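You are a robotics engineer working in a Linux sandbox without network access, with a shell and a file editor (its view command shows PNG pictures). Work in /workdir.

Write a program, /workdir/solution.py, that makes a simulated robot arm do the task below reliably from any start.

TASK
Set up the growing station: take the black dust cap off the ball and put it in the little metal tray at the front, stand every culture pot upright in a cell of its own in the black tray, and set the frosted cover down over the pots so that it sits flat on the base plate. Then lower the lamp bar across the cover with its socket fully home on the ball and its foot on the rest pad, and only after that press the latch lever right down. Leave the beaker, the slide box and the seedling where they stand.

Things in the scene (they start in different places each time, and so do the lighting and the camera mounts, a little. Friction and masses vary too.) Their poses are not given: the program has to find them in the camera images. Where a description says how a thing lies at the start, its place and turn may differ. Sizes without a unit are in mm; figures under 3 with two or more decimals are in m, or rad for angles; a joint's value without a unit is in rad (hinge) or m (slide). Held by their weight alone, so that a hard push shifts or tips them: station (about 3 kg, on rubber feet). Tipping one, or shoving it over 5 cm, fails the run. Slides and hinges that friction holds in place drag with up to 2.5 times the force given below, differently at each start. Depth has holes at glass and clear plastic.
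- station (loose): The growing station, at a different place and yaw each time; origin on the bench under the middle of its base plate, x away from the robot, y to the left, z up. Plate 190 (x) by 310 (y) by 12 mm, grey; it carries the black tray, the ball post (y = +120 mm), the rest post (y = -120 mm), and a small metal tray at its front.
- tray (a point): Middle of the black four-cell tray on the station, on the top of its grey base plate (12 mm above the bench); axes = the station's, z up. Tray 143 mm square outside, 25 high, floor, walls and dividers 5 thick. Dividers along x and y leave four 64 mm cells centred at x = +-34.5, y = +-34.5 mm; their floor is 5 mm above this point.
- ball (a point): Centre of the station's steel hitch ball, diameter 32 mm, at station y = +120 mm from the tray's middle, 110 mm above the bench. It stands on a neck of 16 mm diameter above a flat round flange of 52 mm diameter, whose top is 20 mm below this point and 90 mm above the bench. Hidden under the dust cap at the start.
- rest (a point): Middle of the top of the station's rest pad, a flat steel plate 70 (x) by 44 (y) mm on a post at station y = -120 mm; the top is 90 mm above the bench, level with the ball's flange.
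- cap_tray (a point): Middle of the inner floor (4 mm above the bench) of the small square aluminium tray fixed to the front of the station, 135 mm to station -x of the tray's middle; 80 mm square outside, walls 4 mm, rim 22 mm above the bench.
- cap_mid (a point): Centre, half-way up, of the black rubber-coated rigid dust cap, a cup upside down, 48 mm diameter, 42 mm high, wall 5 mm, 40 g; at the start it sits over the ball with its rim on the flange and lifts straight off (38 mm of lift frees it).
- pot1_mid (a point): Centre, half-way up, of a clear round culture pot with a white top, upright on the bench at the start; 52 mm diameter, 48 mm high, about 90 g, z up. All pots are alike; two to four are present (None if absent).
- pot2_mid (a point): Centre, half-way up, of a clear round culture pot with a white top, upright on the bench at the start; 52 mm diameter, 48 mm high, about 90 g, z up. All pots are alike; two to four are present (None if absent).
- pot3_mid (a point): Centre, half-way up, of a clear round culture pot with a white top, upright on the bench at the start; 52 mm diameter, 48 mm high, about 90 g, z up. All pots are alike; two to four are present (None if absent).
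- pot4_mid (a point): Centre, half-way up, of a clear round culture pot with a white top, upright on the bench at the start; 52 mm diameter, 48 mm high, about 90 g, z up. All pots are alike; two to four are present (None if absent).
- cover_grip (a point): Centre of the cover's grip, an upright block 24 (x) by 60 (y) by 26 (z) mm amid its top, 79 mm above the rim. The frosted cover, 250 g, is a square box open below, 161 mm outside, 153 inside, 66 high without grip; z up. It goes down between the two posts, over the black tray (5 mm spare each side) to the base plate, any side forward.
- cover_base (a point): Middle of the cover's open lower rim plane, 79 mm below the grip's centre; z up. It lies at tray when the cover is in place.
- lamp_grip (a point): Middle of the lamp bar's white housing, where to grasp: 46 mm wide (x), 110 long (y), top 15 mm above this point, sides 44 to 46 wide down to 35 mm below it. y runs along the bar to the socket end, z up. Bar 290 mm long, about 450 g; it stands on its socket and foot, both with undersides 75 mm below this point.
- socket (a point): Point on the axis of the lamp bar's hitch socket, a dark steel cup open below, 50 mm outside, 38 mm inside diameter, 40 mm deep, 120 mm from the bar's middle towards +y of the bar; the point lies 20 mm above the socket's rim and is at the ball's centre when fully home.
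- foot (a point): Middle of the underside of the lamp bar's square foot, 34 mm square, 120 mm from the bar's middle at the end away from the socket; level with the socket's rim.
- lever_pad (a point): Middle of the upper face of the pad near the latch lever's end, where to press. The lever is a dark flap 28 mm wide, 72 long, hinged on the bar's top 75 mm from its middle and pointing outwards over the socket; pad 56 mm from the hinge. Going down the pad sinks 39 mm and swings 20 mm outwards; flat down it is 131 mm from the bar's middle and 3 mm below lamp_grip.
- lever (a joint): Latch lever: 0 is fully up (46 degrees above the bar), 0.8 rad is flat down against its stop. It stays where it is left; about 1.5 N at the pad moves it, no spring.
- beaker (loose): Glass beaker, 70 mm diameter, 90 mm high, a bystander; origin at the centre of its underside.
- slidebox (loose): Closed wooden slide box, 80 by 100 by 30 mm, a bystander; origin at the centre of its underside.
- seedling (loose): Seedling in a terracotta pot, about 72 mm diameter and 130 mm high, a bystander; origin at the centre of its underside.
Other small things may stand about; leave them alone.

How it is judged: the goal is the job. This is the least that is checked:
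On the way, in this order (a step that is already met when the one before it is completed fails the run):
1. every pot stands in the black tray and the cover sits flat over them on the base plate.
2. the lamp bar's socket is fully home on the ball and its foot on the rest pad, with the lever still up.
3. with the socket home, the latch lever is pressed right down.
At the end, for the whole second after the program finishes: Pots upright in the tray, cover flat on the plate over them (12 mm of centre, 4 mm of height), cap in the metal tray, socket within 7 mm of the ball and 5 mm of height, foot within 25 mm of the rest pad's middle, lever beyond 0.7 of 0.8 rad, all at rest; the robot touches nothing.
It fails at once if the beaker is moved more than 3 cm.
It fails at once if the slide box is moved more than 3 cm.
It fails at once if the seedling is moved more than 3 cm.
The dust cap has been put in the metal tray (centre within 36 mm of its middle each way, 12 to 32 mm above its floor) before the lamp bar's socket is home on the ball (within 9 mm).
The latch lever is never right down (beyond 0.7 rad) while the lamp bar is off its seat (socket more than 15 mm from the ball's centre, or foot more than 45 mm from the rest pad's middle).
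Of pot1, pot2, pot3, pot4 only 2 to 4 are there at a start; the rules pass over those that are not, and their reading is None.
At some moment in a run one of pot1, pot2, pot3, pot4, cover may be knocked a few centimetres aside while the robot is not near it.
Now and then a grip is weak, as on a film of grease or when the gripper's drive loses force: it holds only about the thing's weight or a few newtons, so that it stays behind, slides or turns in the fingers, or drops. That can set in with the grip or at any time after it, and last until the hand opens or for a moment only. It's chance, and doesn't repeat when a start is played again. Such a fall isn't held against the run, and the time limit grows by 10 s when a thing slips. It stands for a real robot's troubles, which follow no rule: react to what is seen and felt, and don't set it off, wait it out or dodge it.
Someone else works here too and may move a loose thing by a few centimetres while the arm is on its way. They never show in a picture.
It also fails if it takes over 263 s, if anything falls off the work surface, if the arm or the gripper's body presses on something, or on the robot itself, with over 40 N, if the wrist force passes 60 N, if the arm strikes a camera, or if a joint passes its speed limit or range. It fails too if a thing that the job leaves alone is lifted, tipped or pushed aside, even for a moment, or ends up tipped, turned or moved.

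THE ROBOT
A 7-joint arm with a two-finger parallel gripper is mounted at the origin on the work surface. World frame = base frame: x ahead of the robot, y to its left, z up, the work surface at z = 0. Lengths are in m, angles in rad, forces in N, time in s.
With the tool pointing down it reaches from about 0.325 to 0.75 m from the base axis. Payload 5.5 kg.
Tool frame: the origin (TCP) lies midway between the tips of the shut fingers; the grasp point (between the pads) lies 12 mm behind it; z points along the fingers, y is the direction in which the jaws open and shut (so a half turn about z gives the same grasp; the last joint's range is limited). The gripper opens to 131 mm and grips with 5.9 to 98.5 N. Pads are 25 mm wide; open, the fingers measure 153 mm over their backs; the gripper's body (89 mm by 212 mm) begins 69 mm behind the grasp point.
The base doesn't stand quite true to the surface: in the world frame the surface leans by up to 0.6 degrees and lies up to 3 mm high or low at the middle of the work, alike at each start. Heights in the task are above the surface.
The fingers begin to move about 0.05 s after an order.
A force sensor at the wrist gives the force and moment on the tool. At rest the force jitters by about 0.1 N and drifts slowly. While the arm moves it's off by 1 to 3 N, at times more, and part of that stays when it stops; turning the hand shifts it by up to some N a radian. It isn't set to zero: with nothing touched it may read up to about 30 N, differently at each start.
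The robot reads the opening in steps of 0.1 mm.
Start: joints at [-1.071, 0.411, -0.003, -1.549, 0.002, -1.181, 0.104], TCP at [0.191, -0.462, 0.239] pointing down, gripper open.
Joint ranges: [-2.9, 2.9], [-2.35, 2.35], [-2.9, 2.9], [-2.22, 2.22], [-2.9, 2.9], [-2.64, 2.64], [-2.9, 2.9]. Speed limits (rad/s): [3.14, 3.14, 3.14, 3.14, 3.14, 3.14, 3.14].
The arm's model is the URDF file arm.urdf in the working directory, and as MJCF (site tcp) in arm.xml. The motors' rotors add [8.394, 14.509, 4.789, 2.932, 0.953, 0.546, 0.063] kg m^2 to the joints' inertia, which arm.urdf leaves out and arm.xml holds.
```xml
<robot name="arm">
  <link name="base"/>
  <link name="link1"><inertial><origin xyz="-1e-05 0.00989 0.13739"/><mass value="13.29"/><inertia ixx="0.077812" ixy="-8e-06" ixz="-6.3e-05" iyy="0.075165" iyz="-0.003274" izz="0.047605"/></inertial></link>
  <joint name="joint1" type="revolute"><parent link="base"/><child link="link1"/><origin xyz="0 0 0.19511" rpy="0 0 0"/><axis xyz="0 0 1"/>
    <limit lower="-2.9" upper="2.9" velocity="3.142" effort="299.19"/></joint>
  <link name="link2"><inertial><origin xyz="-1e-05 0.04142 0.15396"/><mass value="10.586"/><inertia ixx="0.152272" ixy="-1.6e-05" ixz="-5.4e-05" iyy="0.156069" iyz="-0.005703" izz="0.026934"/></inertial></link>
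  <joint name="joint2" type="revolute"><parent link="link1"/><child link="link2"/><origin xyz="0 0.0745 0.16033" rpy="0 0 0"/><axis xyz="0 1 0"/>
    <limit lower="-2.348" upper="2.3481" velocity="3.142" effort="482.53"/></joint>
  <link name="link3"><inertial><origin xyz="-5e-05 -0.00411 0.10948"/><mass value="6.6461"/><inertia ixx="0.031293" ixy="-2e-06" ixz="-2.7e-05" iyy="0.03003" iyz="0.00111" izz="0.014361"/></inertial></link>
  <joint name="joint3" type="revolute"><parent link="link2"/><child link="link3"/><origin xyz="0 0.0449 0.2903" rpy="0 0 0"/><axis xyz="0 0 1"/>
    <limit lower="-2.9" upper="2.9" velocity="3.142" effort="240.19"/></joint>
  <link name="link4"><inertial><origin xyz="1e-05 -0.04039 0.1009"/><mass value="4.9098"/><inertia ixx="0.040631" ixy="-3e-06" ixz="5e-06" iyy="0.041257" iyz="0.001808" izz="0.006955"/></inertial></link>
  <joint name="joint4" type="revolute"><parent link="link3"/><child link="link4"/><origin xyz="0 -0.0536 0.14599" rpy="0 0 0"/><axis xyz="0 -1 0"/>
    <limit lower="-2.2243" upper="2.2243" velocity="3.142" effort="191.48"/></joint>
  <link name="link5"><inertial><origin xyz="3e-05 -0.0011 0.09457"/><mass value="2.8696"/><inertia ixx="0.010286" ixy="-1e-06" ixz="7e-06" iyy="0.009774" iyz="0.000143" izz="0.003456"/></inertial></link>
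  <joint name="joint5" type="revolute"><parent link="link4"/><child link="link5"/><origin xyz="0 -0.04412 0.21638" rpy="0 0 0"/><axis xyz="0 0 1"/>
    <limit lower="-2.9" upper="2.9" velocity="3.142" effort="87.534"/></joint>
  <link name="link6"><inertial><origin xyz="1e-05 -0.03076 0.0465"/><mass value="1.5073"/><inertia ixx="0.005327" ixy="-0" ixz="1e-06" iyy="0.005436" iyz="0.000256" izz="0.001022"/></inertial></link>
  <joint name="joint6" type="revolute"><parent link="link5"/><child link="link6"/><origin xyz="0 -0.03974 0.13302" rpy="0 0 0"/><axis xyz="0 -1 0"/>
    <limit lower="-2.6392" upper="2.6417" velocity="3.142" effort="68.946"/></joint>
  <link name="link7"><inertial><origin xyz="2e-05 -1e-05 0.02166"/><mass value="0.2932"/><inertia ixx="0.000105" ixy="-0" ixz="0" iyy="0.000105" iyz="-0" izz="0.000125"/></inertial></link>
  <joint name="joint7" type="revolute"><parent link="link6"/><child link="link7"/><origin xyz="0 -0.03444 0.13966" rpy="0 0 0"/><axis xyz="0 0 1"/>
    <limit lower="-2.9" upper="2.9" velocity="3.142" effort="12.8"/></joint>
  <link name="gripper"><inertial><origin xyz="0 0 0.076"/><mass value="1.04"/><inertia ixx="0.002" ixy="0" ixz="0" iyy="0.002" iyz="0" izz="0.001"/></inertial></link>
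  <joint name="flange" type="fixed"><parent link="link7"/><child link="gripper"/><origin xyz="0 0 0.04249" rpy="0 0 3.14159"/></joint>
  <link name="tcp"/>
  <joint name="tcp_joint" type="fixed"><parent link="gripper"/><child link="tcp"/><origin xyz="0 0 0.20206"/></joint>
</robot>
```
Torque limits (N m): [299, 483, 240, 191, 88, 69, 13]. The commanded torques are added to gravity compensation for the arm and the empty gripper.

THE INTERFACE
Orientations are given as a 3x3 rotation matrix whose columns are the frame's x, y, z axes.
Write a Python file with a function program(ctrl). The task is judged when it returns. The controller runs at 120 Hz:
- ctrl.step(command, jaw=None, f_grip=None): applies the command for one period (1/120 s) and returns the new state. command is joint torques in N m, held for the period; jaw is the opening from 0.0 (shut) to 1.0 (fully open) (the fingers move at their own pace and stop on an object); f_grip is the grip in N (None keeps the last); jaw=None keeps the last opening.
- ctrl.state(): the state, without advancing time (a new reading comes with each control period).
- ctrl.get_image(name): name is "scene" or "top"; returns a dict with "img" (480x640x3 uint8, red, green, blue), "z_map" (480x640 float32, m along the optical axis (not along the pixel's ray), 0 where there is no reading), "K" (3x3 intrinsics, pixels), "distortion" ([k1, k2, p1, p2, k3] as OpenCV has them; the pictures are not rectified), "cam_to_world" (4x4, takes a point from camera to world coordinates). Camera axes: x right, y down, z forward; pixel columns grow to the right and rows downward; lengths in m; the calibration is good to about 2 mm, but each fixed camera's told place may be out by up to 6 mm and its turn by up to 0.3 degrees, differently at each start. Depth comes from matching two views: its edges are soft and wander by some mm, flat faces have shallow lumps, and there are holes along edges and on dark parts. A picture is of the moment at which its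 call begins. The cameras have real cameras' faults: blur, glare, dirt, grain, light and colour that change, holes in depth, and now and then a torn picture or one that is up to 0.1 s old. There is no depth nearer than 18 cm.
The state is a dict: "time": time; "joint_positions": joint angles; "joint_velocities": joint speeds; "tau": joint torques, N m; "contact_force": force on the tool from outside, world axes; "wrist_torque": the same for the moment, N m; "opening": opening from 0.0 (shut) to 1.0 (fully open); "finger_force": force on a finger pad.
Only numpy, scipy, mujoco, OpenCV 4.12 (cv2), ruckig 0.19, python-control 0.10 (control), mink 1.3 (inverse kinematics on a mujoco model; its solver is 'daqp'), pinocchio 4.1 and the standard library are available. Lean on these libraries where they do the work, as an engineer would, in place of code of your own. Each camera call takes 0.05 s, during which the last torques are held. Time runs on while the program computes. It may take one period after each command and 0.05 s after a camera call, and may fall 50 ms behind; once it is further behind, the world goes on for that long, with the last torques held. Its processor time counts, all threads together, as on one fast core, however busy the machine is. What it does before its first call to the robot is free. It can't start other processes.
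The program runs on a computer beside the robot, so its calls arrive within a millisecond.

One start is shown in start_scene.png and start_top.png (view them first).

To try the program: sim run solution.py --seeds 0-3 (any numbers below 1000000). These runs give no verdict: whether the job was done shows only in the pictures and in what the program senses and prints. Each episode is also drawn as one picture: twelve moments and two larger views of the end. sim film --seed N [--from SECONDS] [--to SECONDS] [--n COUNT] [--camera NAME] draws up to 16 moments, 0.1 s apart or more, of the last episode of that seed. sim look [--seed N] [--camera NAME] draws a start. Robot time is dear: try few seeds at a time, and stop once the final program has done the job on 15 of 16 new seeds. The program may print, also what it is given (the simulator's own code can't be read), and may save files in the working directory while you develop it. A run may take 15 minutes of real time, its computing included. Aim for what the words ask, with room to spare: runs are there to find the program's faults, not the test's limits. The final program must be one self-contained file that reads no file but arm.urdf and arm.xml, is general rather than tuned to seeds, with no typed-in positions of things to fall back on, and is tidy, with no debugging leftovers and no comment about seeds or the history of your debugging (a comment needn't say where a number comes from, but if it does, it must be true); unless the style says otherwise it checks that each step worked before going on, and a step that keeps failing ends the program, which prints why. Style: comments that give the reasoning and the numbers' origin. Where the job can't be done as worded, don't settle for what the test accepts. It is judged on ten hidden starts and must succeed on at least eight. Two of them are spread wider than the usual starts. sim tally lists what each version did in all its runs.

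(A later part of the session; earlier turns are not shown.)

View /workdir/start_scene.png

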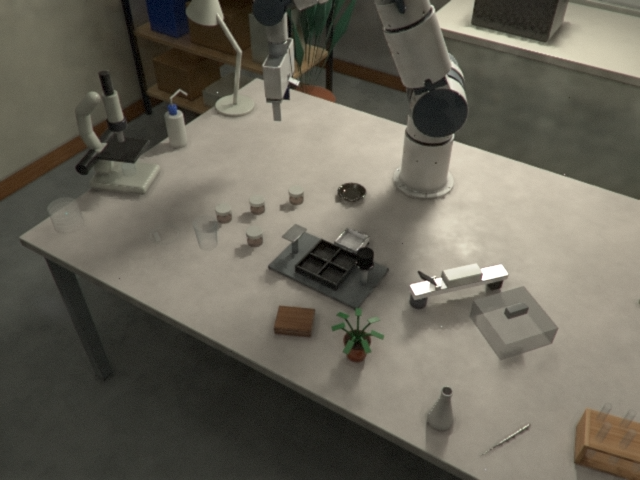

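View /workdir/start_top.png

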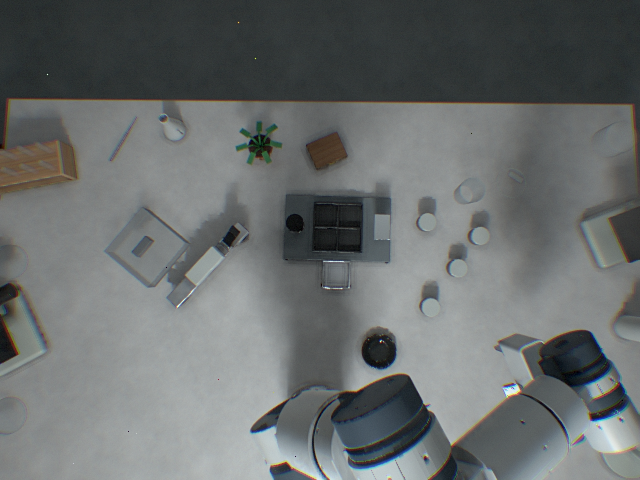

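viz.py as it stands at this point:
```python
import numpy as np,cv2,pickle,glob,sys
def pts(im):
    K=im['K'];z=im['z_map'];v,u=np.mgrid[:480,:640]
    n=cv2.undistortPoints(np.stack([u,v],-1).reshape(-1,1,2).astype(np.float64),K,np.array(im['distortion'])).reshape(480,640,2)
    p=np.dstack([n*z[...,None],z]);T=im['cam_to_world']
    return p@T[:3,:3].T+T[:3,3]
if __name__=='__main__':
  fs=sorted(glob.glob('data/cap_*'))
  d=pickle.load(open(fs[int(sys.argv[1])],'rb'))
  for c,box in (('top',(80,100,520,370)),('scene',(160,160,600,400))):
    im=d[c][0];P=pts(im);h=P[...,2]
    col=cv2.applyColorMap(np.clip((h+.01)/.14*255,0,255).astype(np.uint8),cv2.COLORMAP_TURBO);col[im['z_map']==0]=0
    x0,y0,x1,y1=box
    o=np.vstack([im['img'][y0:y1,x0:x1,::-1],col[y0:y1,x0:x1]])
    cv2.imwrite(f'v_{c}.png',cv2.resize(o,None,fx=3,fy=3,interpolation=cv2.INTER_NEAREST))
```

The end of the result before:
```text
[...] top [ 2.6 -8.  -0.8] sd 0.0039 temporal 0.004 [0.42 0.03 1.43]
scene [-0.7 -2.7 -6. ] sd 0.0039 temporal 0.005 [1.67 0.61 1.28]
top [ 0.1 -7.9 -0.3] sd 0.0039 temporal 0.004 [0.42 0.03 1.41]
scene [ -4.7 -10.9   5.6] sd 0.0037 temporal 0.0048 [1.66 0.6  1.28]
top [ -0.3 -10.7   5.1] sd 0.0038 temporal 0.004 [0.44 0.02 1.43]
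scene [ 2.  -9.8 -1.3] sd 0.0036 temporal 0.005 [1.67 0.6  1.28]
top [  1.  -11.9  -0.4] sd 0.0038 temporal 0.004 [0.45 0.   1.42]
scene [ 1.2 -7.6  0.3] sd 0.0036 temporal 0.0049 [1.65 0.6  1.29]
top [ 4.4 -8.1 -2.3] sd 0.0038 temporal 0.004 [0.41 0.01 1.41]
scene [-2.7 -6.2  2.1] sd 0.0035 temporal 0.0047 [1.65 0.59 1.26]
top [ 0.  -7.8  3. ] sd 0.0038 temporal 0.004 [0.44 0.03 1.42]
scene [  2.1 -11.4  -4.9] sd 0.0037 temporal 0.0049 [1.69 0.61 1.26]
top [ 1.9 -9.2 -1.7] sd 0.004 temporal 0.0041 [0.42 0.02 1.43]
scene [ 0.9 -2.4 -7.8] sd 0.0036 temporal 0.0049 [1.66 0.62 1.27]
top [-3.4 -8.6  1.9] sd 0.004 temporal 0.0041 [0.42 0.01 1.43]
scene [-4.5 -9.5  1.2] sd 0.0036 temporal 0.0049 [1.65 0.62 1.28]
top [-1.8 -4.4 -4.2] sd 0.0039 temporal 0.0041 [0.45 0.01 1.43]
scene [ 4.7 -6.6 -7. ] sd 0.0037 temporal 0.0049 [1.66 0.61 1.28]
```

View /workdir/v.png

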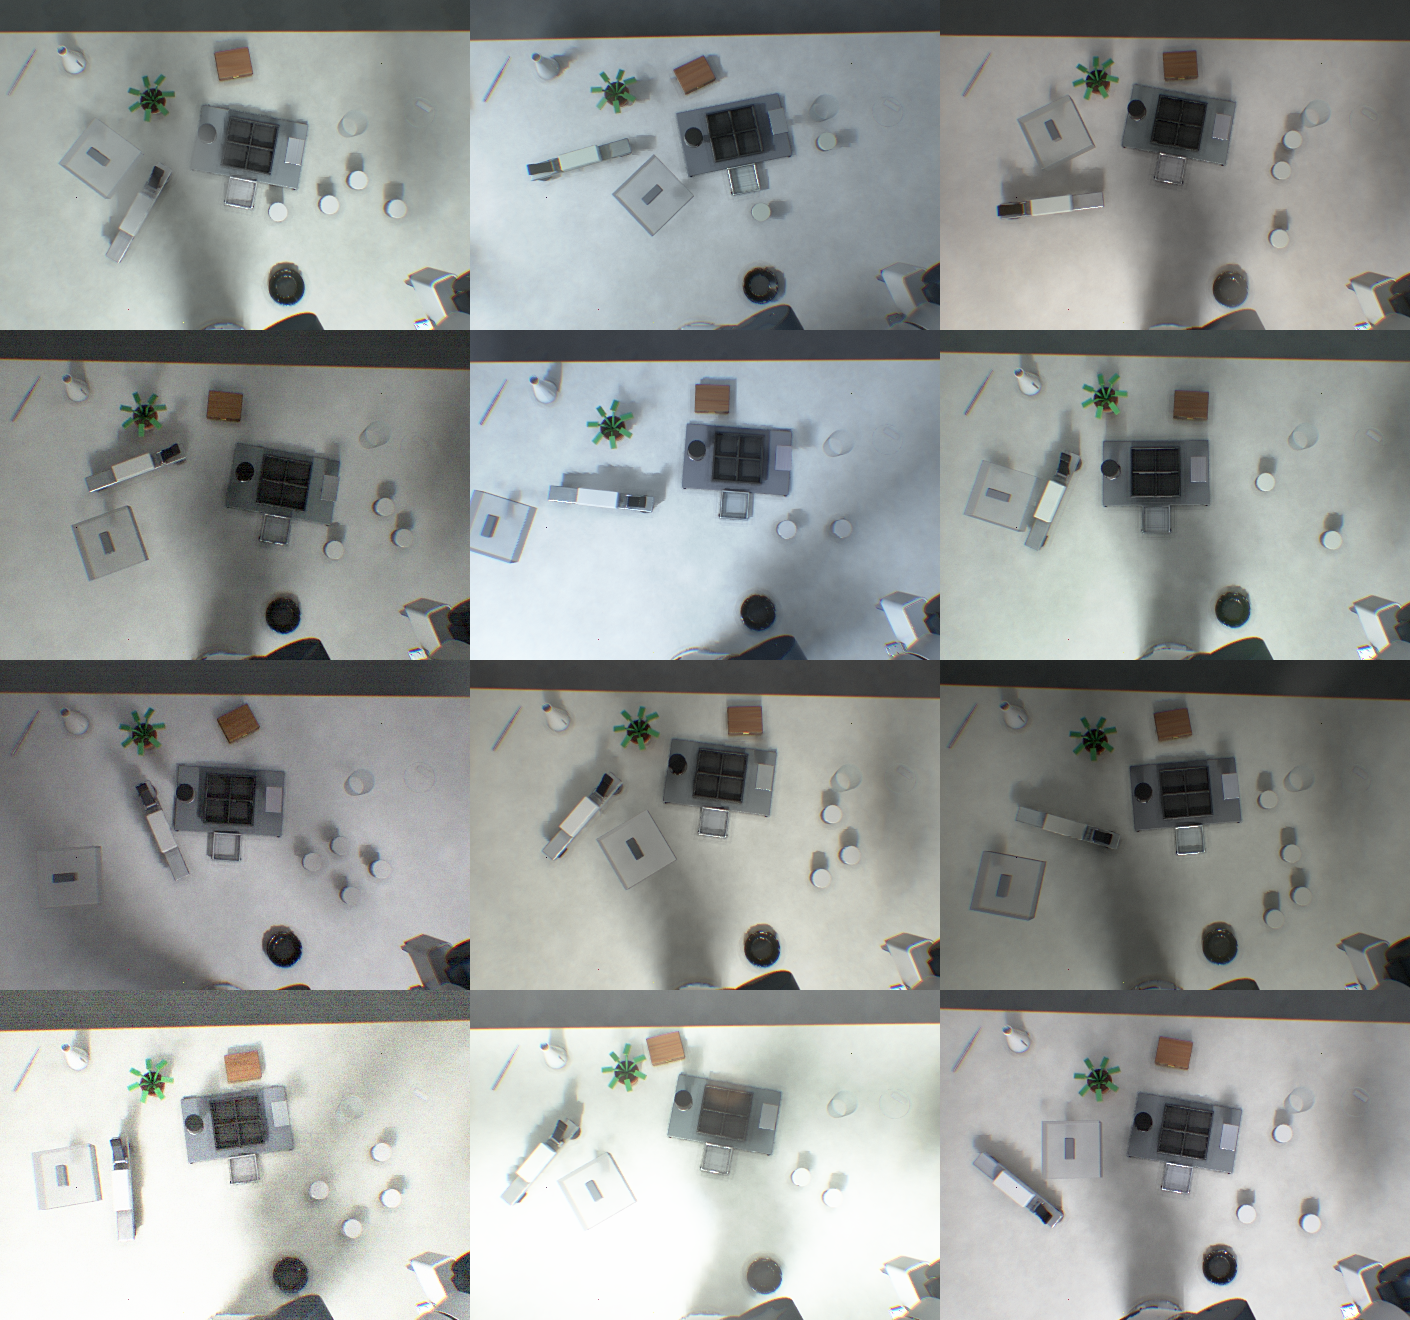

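```bash
cd /workdir; cat > dyn.py <<'E'
import numpy as np, pickle, mujoco
def program(ctrl):
    m=mujoco.MjModel.from_xml_path('arm.xml');d=mujoco.MjData(m);m.opt.gravity[:]=0
    s=ctrl.state(); q=np.array(s['joint_positions']);log=[];M=np.zeros((7,7));ims=[]
    def ik(p,yaw,q):
        q=q.copy();c,sn=np.cos(yaw),np.sin(yaw);R=np.array([[c,sn,0],[sn,-c,0],[0,0,-1]]);J=np.zeros((6,7))
        import cv2
        for i in range(60):
            d.qpos[:]=q;mujoco.mj_forward(m,d);mujoco.mj_jacSite(m,d,J[:3],J[3:],0)
            e=np.r_[p-d.site_xpos[0],cv2.Rodrigues(R@d.site_xmat[0].reshape(3,3).T)[0].ravel()]
            k=[0,1,3,4,5,6];q[k]+=.3*np.linalg.solve(J[:,k],e)
        return q
    def step(qr,vr,ar,**kw):
        s=ctrl.state();d.qpos[:]=s['joint_positions'];d.qvel[:]=vr;mujoco.mj_forward(m,d);mujoco.mj_fullM(m,M,d.qM) if hasattr(d,'qM') else mujoco.mj_fullM(m,d,M)
        w=16
        u=M@(ar+w*w*(qr-s['joint_positions'])+1.6*w*(vr-s['joint_velocities']))+d.qfrc_bias
        log.append(np.r_[s['time'],qr,vr,ar,s['joint_positions'],s['joint_velocities'],u,M@ar+d.qfrc_bias,s['tau'],s['contact_force'],s['wrist_torque'],s['opening'],s['finger_force']])
        return ctrl.step(u,**kw)
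    def move(q1,T,**kw):
        nonlocal q
        for t in np.linspace(0,1,int(T*120)):
            D=q1-q;step(q+D*(10*t**3-15*t**4+6*t**5),D*(30*t**2-60*t**3+30*t**4)/T,D*(60*t-180*t*t+120*t**3)/T/T,**kw)
        q=q1
        for i in range(60): step(q,0*q,0*q,**kw)
    def snap():
        o={'q':ctrl.state()['joint_positions']}
        for c in('top','scene'):
            o[c]=[]
            for i in range(4):
                o[c].append(ctrl.get_image(c))
                for j in range(3):step(q,0*q,0*q)
        ims.append(o)
    move(ik(np.array([.5,-.2,.22]),-1.,q),2);snap()
    move(ik(np.array([.68,.1,.25]),.5,q),2);snap()
    move(q,.6,jaw=0.,f_grip=40);snap();move(q,.6,jaw=1.)
    move(q+np.array([.1,-.1,.1,.1,.1,.1,.3]),2)
    move(q-np.array([.1,-.1,.1,.1,.1,.1,.3]),2)
    move(ik(np.array([.4,.3,.25]),2.,q),1.5,jaw=.5);snap()
    pickle.dump((np.array(log),ims),open('data/dyn.pkl','wb'))
E
sim run dyn.py --seeds 0
cat > an2.py <<'E'
import pickle,numpy as np,matplotlib.pyplot as plt
L,ims=pickle.load(open('data/dyn.pkl','rb'));t=L[:,0];g=lambda i:L[:,1+7*i:8+7*i]
f,a=plt.subplots(7,3,figsize=(20,14))
for j in range(7):
    a[j,0].plot(t,(g(0)-g(3))[:,j]*1e3);a[j,1].plot(g(4)[:,j],(g(5)-g(6))[:,j],'.',ms=2)
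a[0,2].plot(t,L[:,57:60]);a[1,2].plot(t,L[:,60:63]);a[2,2].plot(t,L[:,63]);a[3,2].plot(t,L[:,64]);a[4,2].plot(t,g(4));a[5,2].plot(t,g(5)-g(6));a[6,2].plot(t[1:],np.diff(t))
plt.tight_layout();plt.savefig('v.png',dpi=80)
import cv2
cv2.imwrite('v2.png',np.vstack([np.hstack([cv2.resize(ims[i]['scene'][0]['img'][60:320,200:520,::-1],None,fx=2.5,fy=2.5,interpolation=cv2.INTER_CUBIC) for i in r]) for r in((0,1),(2,3))]))
E
python3 an2.py
```

View /workdir/v.png

View /workdir/v2.png

```text
seed 0: stopped at 0.00 s: the program stopped with an error, or used up its computing time (0.0 s)
  peaks (forces smoothed over 0.04 s; joint_speed as a share of its limit): {'wrist_N': 0.0, 'joint_speed': 0.0}
  printed:
    Traceback (most recent call last):
      File "/workdir/dyn.py", line 33, in program
        move(ik(np.array([.5,-.2,.22]),-1.,q),2);snap()
        ~~~~^^^^^^^^^^^^^^^^^^^^^^^^^^^^^^^^^^^^
      File "/workdir/dyn.py", line 22, in move
        D=q1-q;step(q+D*(10*t**3-15*t**4+6*t**5),D*(30*t**2-60*t**3+30*t**4)/T,D*(60*t-180*t*t+120*t**3)/T/T,**kw)
               ~~~~^^^^^^^^^^^^^^^^^^^^^^^^^^^^^^^^^^^^^^^^^^^^^^^^^^^^^^^^^^^^^^^^^^^^^^^^^^^^^^^^^^^^^^^^^^^^^^^
      File "/workdir/dyn.py", line 14, in step
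        s=ctrl.state();d.qpos[:]=s['joint_positions'];d.qvel[:]=vr;mujoco.mj_forward(m,d);mujoco.mj_fullM(m,M,d.qM) if hasattr(d,'qM') else mujoco.mj_fullM(m,d,M)
                                                                                          ~~~~~~~~~~~~~~~^^^^^^^^^^
    TypeError: mj_fullM(): incompatible function arguments. The following argument types are supported:
        1. (m: mujoco._structs.MjModel, d: mujoco._structs.MjData, dst: typing.Annotated[numpy.typing.NDArray[numpy.float64], "[m, n]", "flags.writeable", "flags.c_contiguous"]) -> None
    
    Invoked with: <mujoco._structs.MjModel object at 0x7f35efd81f30>, array([[0., 0., 0., 0., 0., 0., 0.],
           [0., 0., 0., 0., 0., 0., 0.],
           [0., 0., 0., 0., 0., 0., 0.],
           [0., 0., 0., 0., 0., 0., 0.],
           [0., 0., 0., 0., 0., 0., 0.],
           [0., 0., 0., 0., 0., 0., 0.],
           [0., 0., 0., 0., 0., 0., 0.]]), array([ 1.06806513e+01,  1.86569686e+01, -5.00361659e-01,  5.80425652e+00,
            4.93191362e-01,  1.17916471e+00,  3.84555816e+00,  5.61445098e-02,
           -7.75903245e-01,  2.88899669e-02,  1.04657779e+00, -8.32637140e-02,
            1.56744609e-01,  8.47597297e-02,  1.70889092e-01,  6.33737518e-01,
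           -1.08728438e-02,  1.39023869e-01,  6.05839114e-02,  1.57516672e-02,
            1.98262168e-02,  6.38250001e-02, -3.72296935e-07,  4.28399741e-04,
           -3.47980914e-06, -1.03172534e-03,  1.60860678e-06, -1.12198415e-03])
1 run
Traceback (most recent call last):
  File "/workdir/an2.py", line 2, in <module>
    L,ims=pickle.load(open('data/dyn.pkl','rb'));t=L[:,0];g=lambda i:L[:,1+7*i:8+7*i]
                      ~~~~^^^^^^^^^^^^^^^^^^^^^
FileNotFoundError: [Errno 2] No such file or directory: 'data/dyn.pkl'
```

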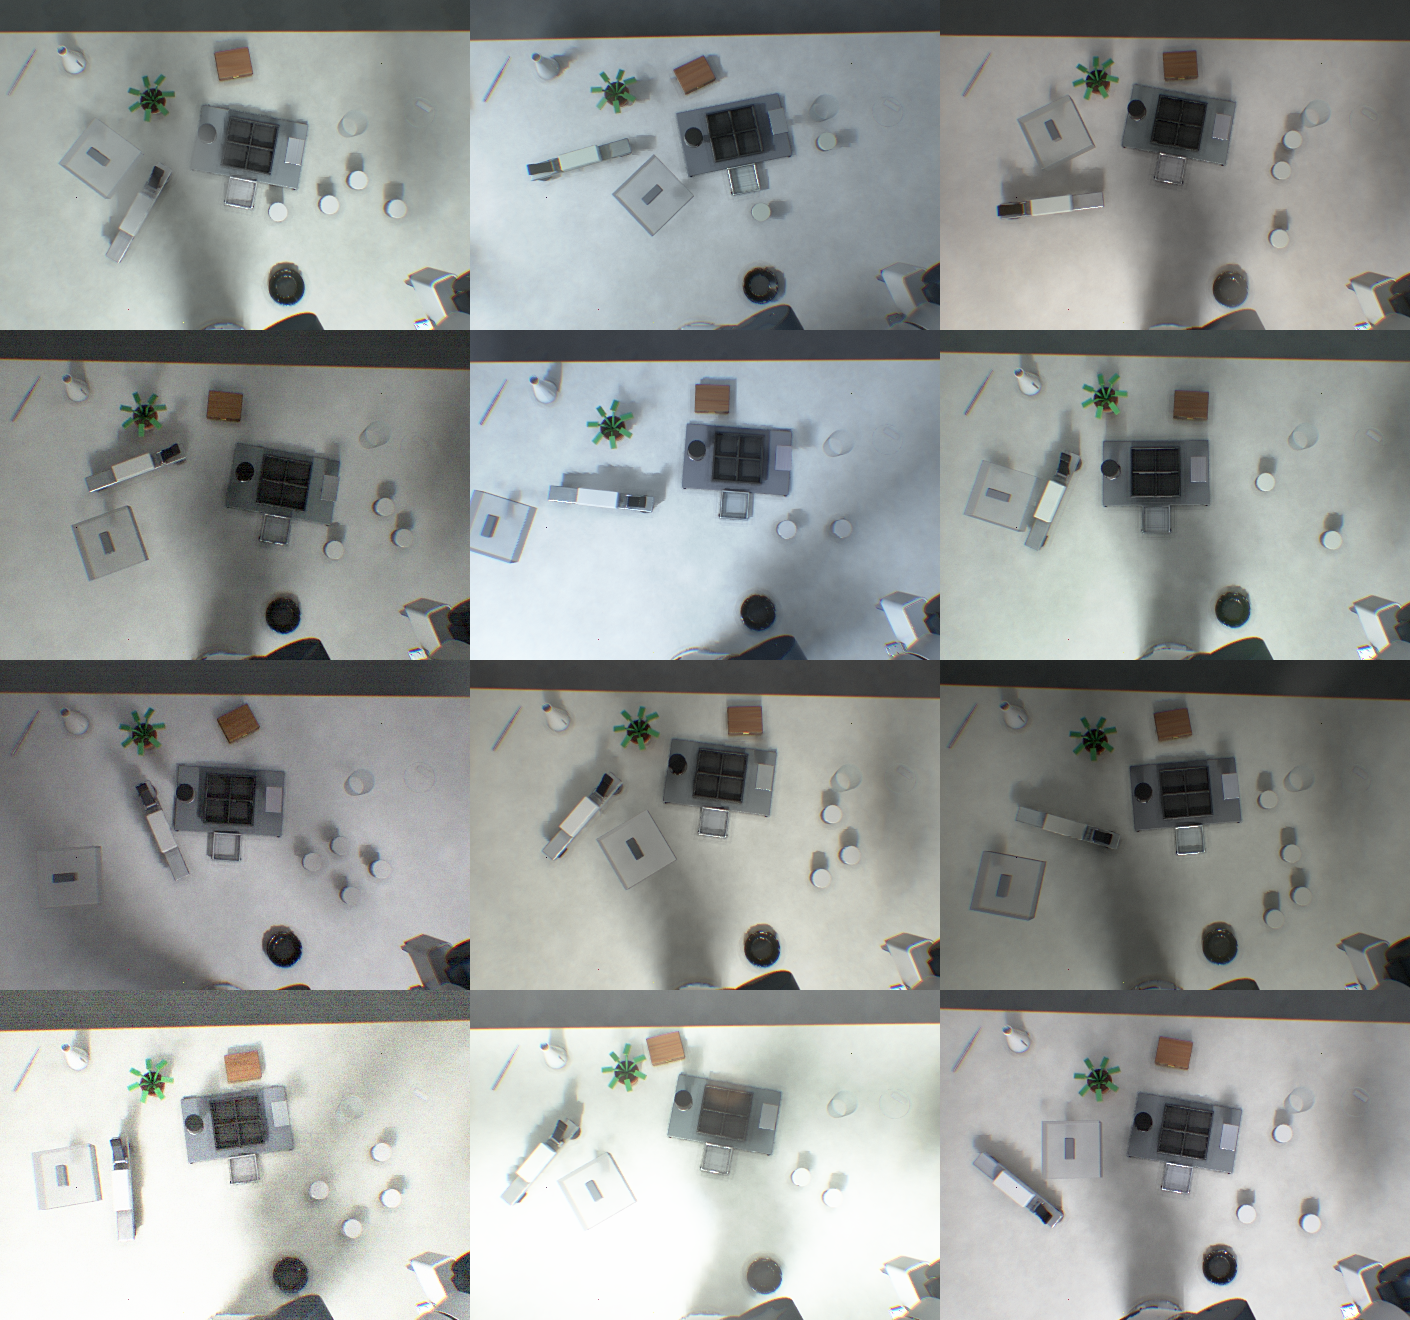

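```text
The path /workdir/v2.png does not exist. Please provide a valid path.
```

```bash
cd /workdir; sed -i "s/mujoco.mj_fullM(m,M,d.qM) if hasattr(d,'qM') else //" dyn.py; sim run dyn.py --seeds 0; python3 an2.py
```

View /workdir/v.png

View /workdir/v2.png

```text
seed 0: stopped at 16.60 s: the program stopped with an error, or used up its computing time (16.6 s)
  peaks (forces smoothed over 0.04 s; joint_speed as a share of its limit): {'wrist_N': 1.98, 'joint_speed': 0.38}
  printed:
    Traceback (most recent call last):
      File "/workdir/dyn.py", line 39, in program
        pickle.dump((np.array(log),ims),open('data/dyn.pkl','wb'))
        ~~~~~~~~~~~^^^^^^^^^^^^^^^^^^^^^^^^^^^^^^^^^^^^^^^^^^^^^^^
    OSError: [Errno 27] File too large
seed 0 drawn, picture: /workdir/pics/film_14_0.png
1 run
Traceback (most recent call last):
  File "/workdir/an2.py", line 2, in <module>
    L,ims=pickle.load(open('data/dyn.pkl','rb'));t=L[:,0];g=lambda i:L[:,1+7*i:8+7*i]
          ~~~~~~~~~~~^^^^^^^^^^^^^^^^^^^^^^^^^^^
_pickle.UnpicklingError: pickle data was truncated
```

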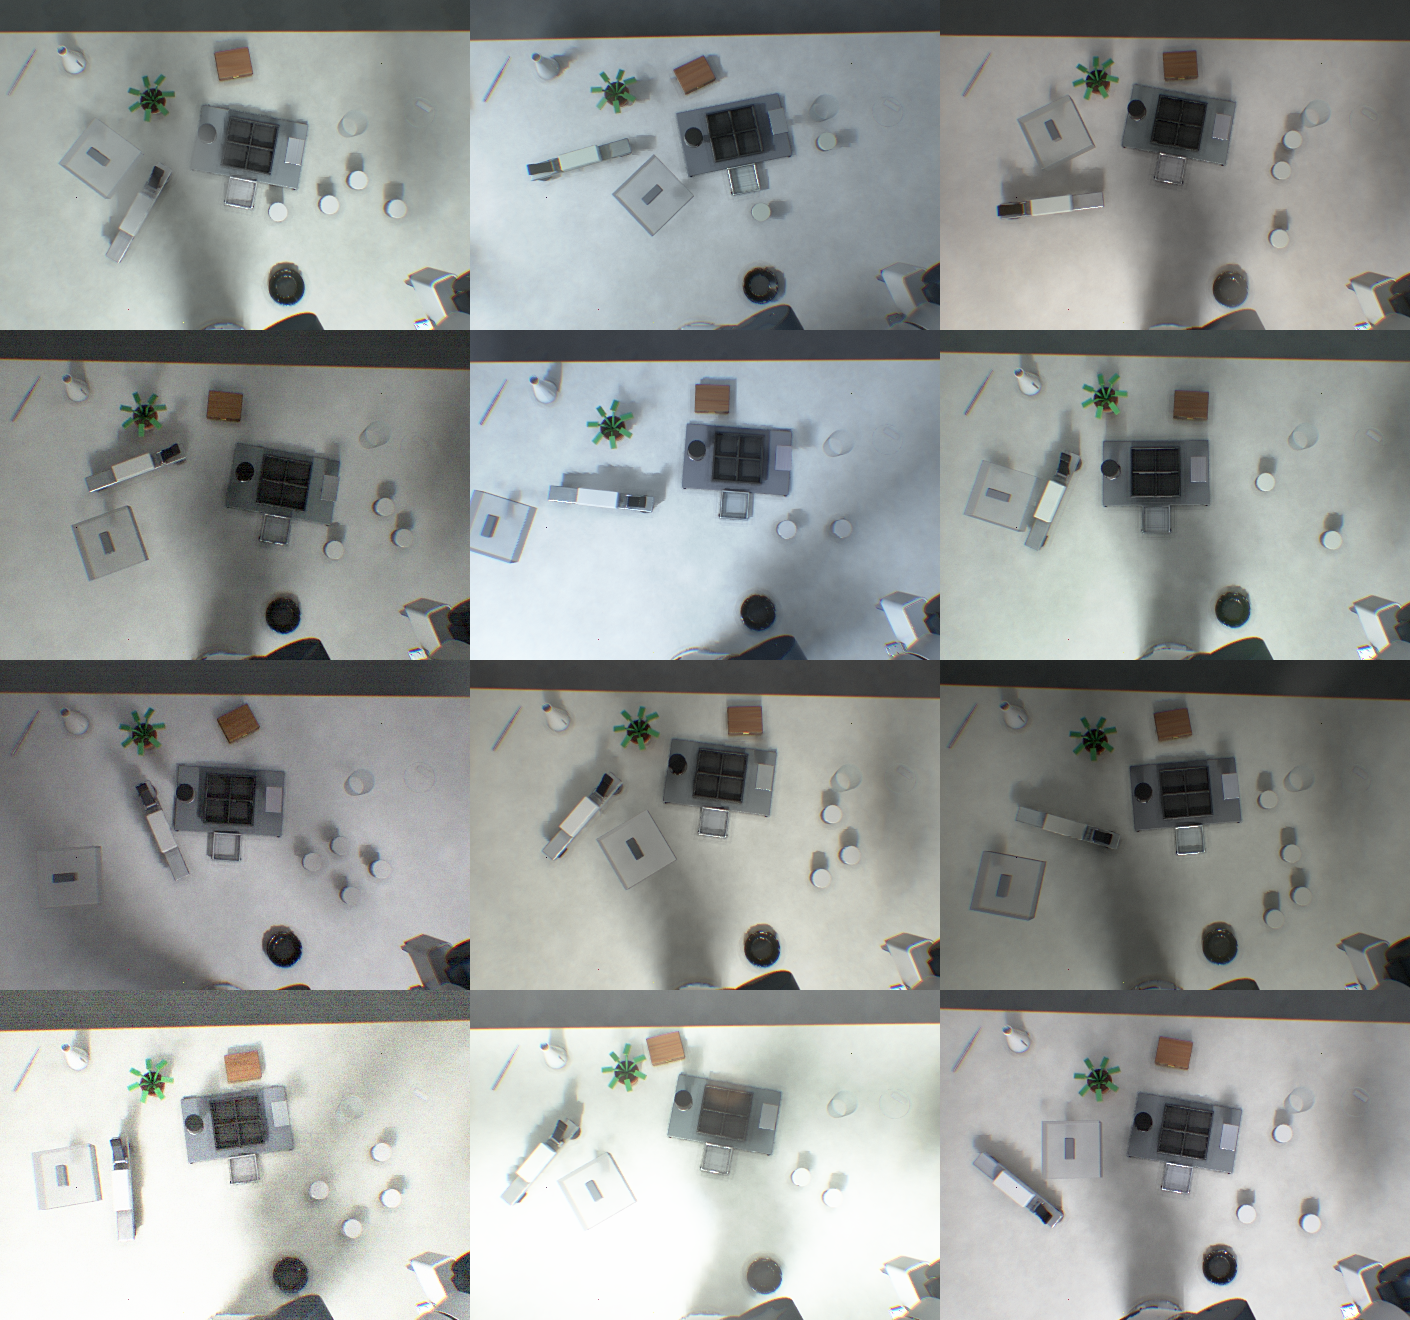

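```text
The path /workdir/v2.png does not exist. Please provide a valid path.
```

```bash
cd /workdir; ls -la data/dyn.pkl; df -h . | tail -1; sed -i "s/for i in range(4):/for i in range(2):/" dyn.py; sim run dyn.py --seeds 0; python3 an2.py
```

```text
-rw-r--r-- 1 agent agent 67108864 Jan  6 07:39 data/dyn.pkl
/dev/vda        252G  2.5G   79G   3% /
seed 0: ran (16.7 s)
  peaks (forces smoothed over 0.04 s; joint_speed as a share of its limit): {'wrist_N': 1.99, 'joint_speed': 0.38}
seed 0 drawn, picture: /workdir/pics/film_15_0.png
1 run
```

View /workdir/v.png

View /workdir/v2.png

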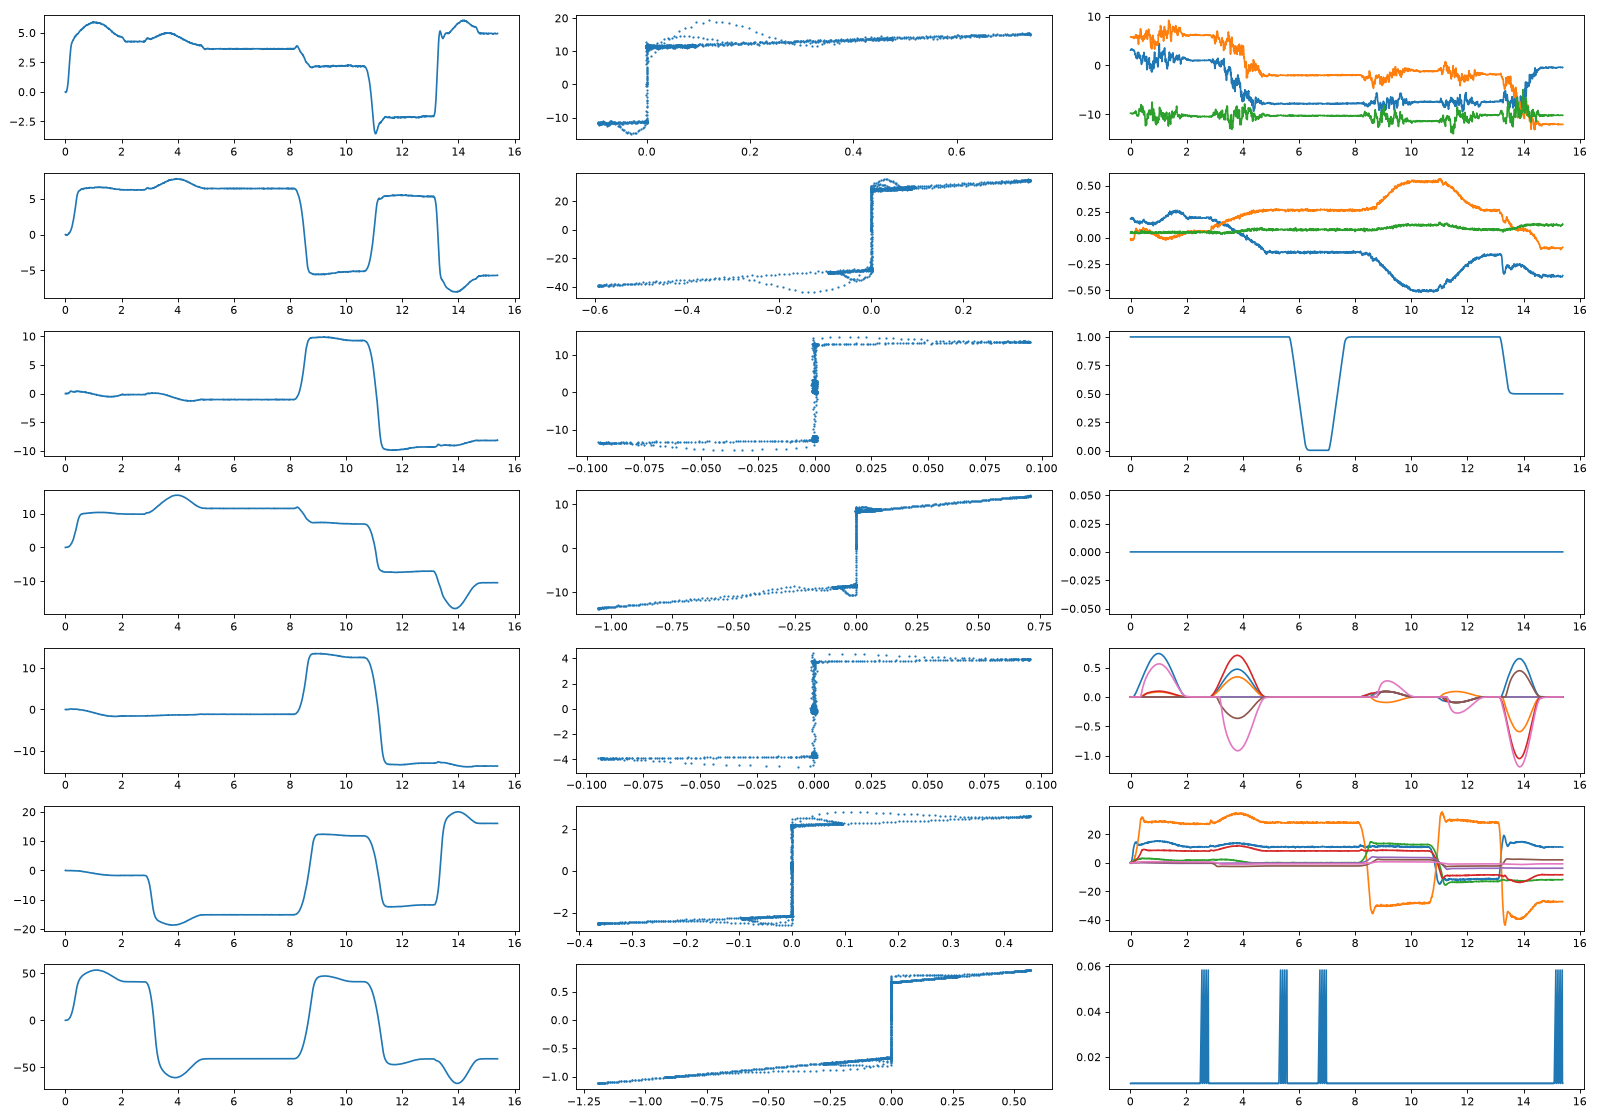

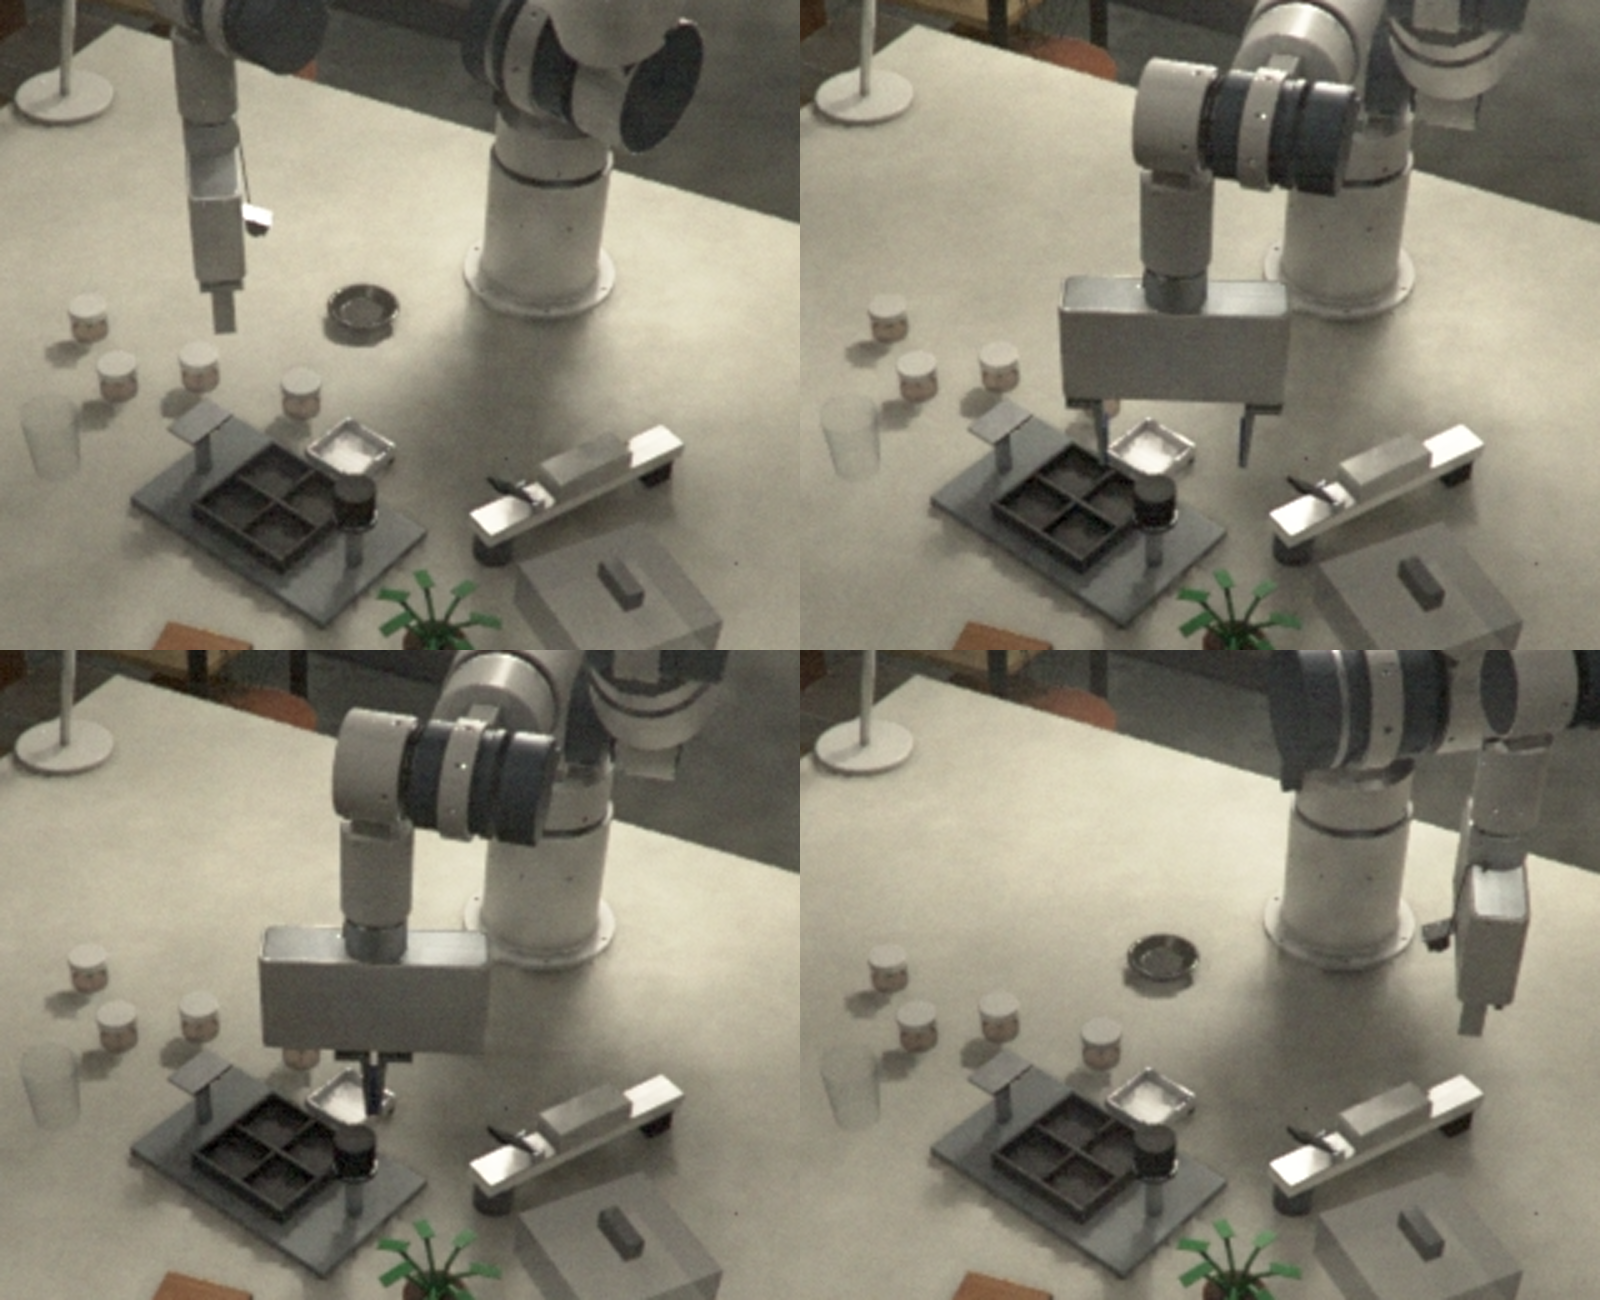

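```bash
cd /workdir; cat > an3.py <<'E'
import pickle,numpy as np,mujoco
from viz import pts
L,ims=pickle.load(open('data/dyn.pkl','rb'));t=L[:,0];g=lambda i:L[:,1+7*i:8+7*i]
m=mujoco.MjModel.from_xml_path('arm.xml');d=mujoco.MjData(m)
G=[]
for q in g(3):
    d.qpos[:]=q;mujoco.mj_forward(m,d);G.append(d.qfrc_bias.copy())
G=np.array(G)
for j in range(7):
    v=g(4)[:,j];k=abs(v)>.02;y=(g(5)-g(6))[k,j]
    A=np.c_[np.sign(v[k]),v[k],np.sign(v[k])*abs(G[k,j]),np.ones(k.sum())]
    print(j,np.linalg.lstsq(A[:,:2],y,rcond=None)[0].round(2),np.linalg.lstsq(A,y,rcond=None)[0].round(3),'tau-G vs sign',np.linalg.lstsq(A[:,:2],(g(7)-G)[k,j],rcond=None)[0].round(2))
import cv2
im=ims[0]['top'][0];D=pickle.load(open('data/cap_1799220977913.pkl','rb'));P=pts(D['top'][0])
for p in [(.35,.08),(.36,-.33),(.70,-.17),(.72,.1),(.25,.55),(.3,-.62),(.5,-.55)]:
    k=np.hypot(P[...,0]-p[0],P[...,1]-p[1])<.05;print(p,P[k][:,2].max(),(D['top'][0]['z_map'][k]==0).mean())
E
python3 an3.py
cat > dyn2.py <<'E'
import numpy as np, pickle, mujoco, cv2
FC=np.array([11.3,28,12.9,8.6,3.8,2.15,.66]);FV=np.array([5.3,18,7,4.7,1.5,1,.39])
def program(ctrl):
    m=mujoco.MjModel.from_xml_path('arm.xml');d=mujoco.MjData(m);m.opt.gravity[:]=0
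    s=ctrl.state(); q=np.array(s['joint_positions']);v=0*q;log=[];M=np.zeros((7,7));J=np.zeros((6,7));W=[25.]
    def fk(q):
        d.qpos[:]=q;mujoco.mj_forward(m,d);return d.site_xpos[0].copy()
    def ik(p,yaw,q,n=2,g=1):
        q=q.copy();c,sn=np.cos(yaw),np.sin(yaw);R=np.array([[c,sn,0],[sn,-c,0],[0,0,-1]])
        for i in range(n):
            fk(q);mujoco.mj_jacSite(m,d,J[:3],J[3:],0)
            e=np.r_[p-d.site_xpos[0],cv2.Rodrigues(R@d.site_xmat[0].reshape(3,3).T)[0].ravel()]
            k=[0,1,3,4,5,6];q[k]+=g*np.linalg.solve(J[:,k],e)
        return q
    def step(qr,**kw):
        nonlocal q,v
        vr=(qr-q)*120;ar=np.clip((vr-v)*120,-8,8);q=qr;v=vr
        s=ctrl.state();d.qvel[:]=vr;p=fk(s['joint_positions']);mujoco.mj_fullM(m,d,M)
        w=W[0];e=qr-s['joint_positions']
        u=M@(ar+w*w*e+1.6*w*(vr-s['joint_velocities']))+d.qfrc_bias+.9*FC*np.clip((vr+5*e)/.003,-1,1)+FV*vr
        log.append(np.r_[s['time'],qr,vr,ar,s['joint_positions'],s['joint_velocities'],u,M@ar+d.qfrc_bias,s['tau'],s['contact_force'],s['wrist_torque'],s['opening'],s['finger_force'],p,fk(qr)])
        return ctrl.step(u,**kw)
    def move(q1,T,**kw):
        q0=q.copy()
        for t in np.linspace(0,1,int(T*120)):
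            step(q0+(q1-q0)*(10*t**3-15*t**4+6*t**5),**kw)
        for i in range(30): step(q,**kw)
    for n,p in enumerate([(.36,-.33),(.70,-.17),(.35,.08),(.25,.55)]):
        W[0]=[20,25,30,35][n]
        yaw=np.arctan2(p[1],p[0])
        move(ik(np.r_[p,.2],yaw,q,40,.3),1.8,jaw=0.,f_grip=40)
        move(ik(np.r_[p,.025],yaw,q,40,.3),1.3)
        f0=ctrl.state()['contact_force'];z=.025
        while z>-.02:
            z-=.012/120;s=step(ik(np.r_[p,z],yaw,q))
            if (s['contact_force']-f0)[2]>6:break
        print(p,z,fk(s['joint_positions']))
        for i in range(120):
            z+=((s['contact_force']-f0)[2]-8)/2500/120;s=step(ik(np.r_[p,z],yaw,q))
        print(p,z,fk(s['joint_positions']),s['contact_force']-f0)
        move(ik(np.r_[p,.2],yaw,q,40,.3),1.)
    pickle.dump(np.array(log),open('data/dyn2.pkl','wb'))
E
```

```text
0 [11.55  4.95] [11.522  4.843  0.     0.08 ] tau-G vs sign [11.47  5.67]
1 [28.54 18.01] [24.825 17.58   0.05  -0.348] tau-G vs sign [27.55 20.4 ]
2 [13.5   0.81] [14.136  0.747 -0.075 -0.065] tau-G vs sign [12.79  8.3 ]
3 [8.44 4.87] [ 8.009  4.848  0.019 -0.033] tau-G vs sign [8.28 4.83]
4 [3.91 0.23] [ 3.964  0.248 -0.031 -0.011] tau-G vs sign [3.74 1.83]
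5 [2.23 0.82] [ 2.268  0.728 -0.059  0.02 ] tau-G vs sign [2.19 0.76]
6 [0.68 0.36] [ 6.7700000e-01  3.6100000e-01  1.0217492e+04 -1.0000000e-03] tau-G vs sign [0.67 0.3 ]
(0.35, 0.08) 0.016401898199707388 0.0
(0.36, -0.33) 0.02064407984651906 0.0
(0.7, -0.17) 0.0405737916259834 0.0
(0.72, 0.1) 0.11504622930521036 0.0
(0.25, 0.55) 0.015187529479013362 0.0
(0.3, -0.62) 0.31738825316946206 0.0
(0.5, -0.55) 0.02122529379008342 0.0
```

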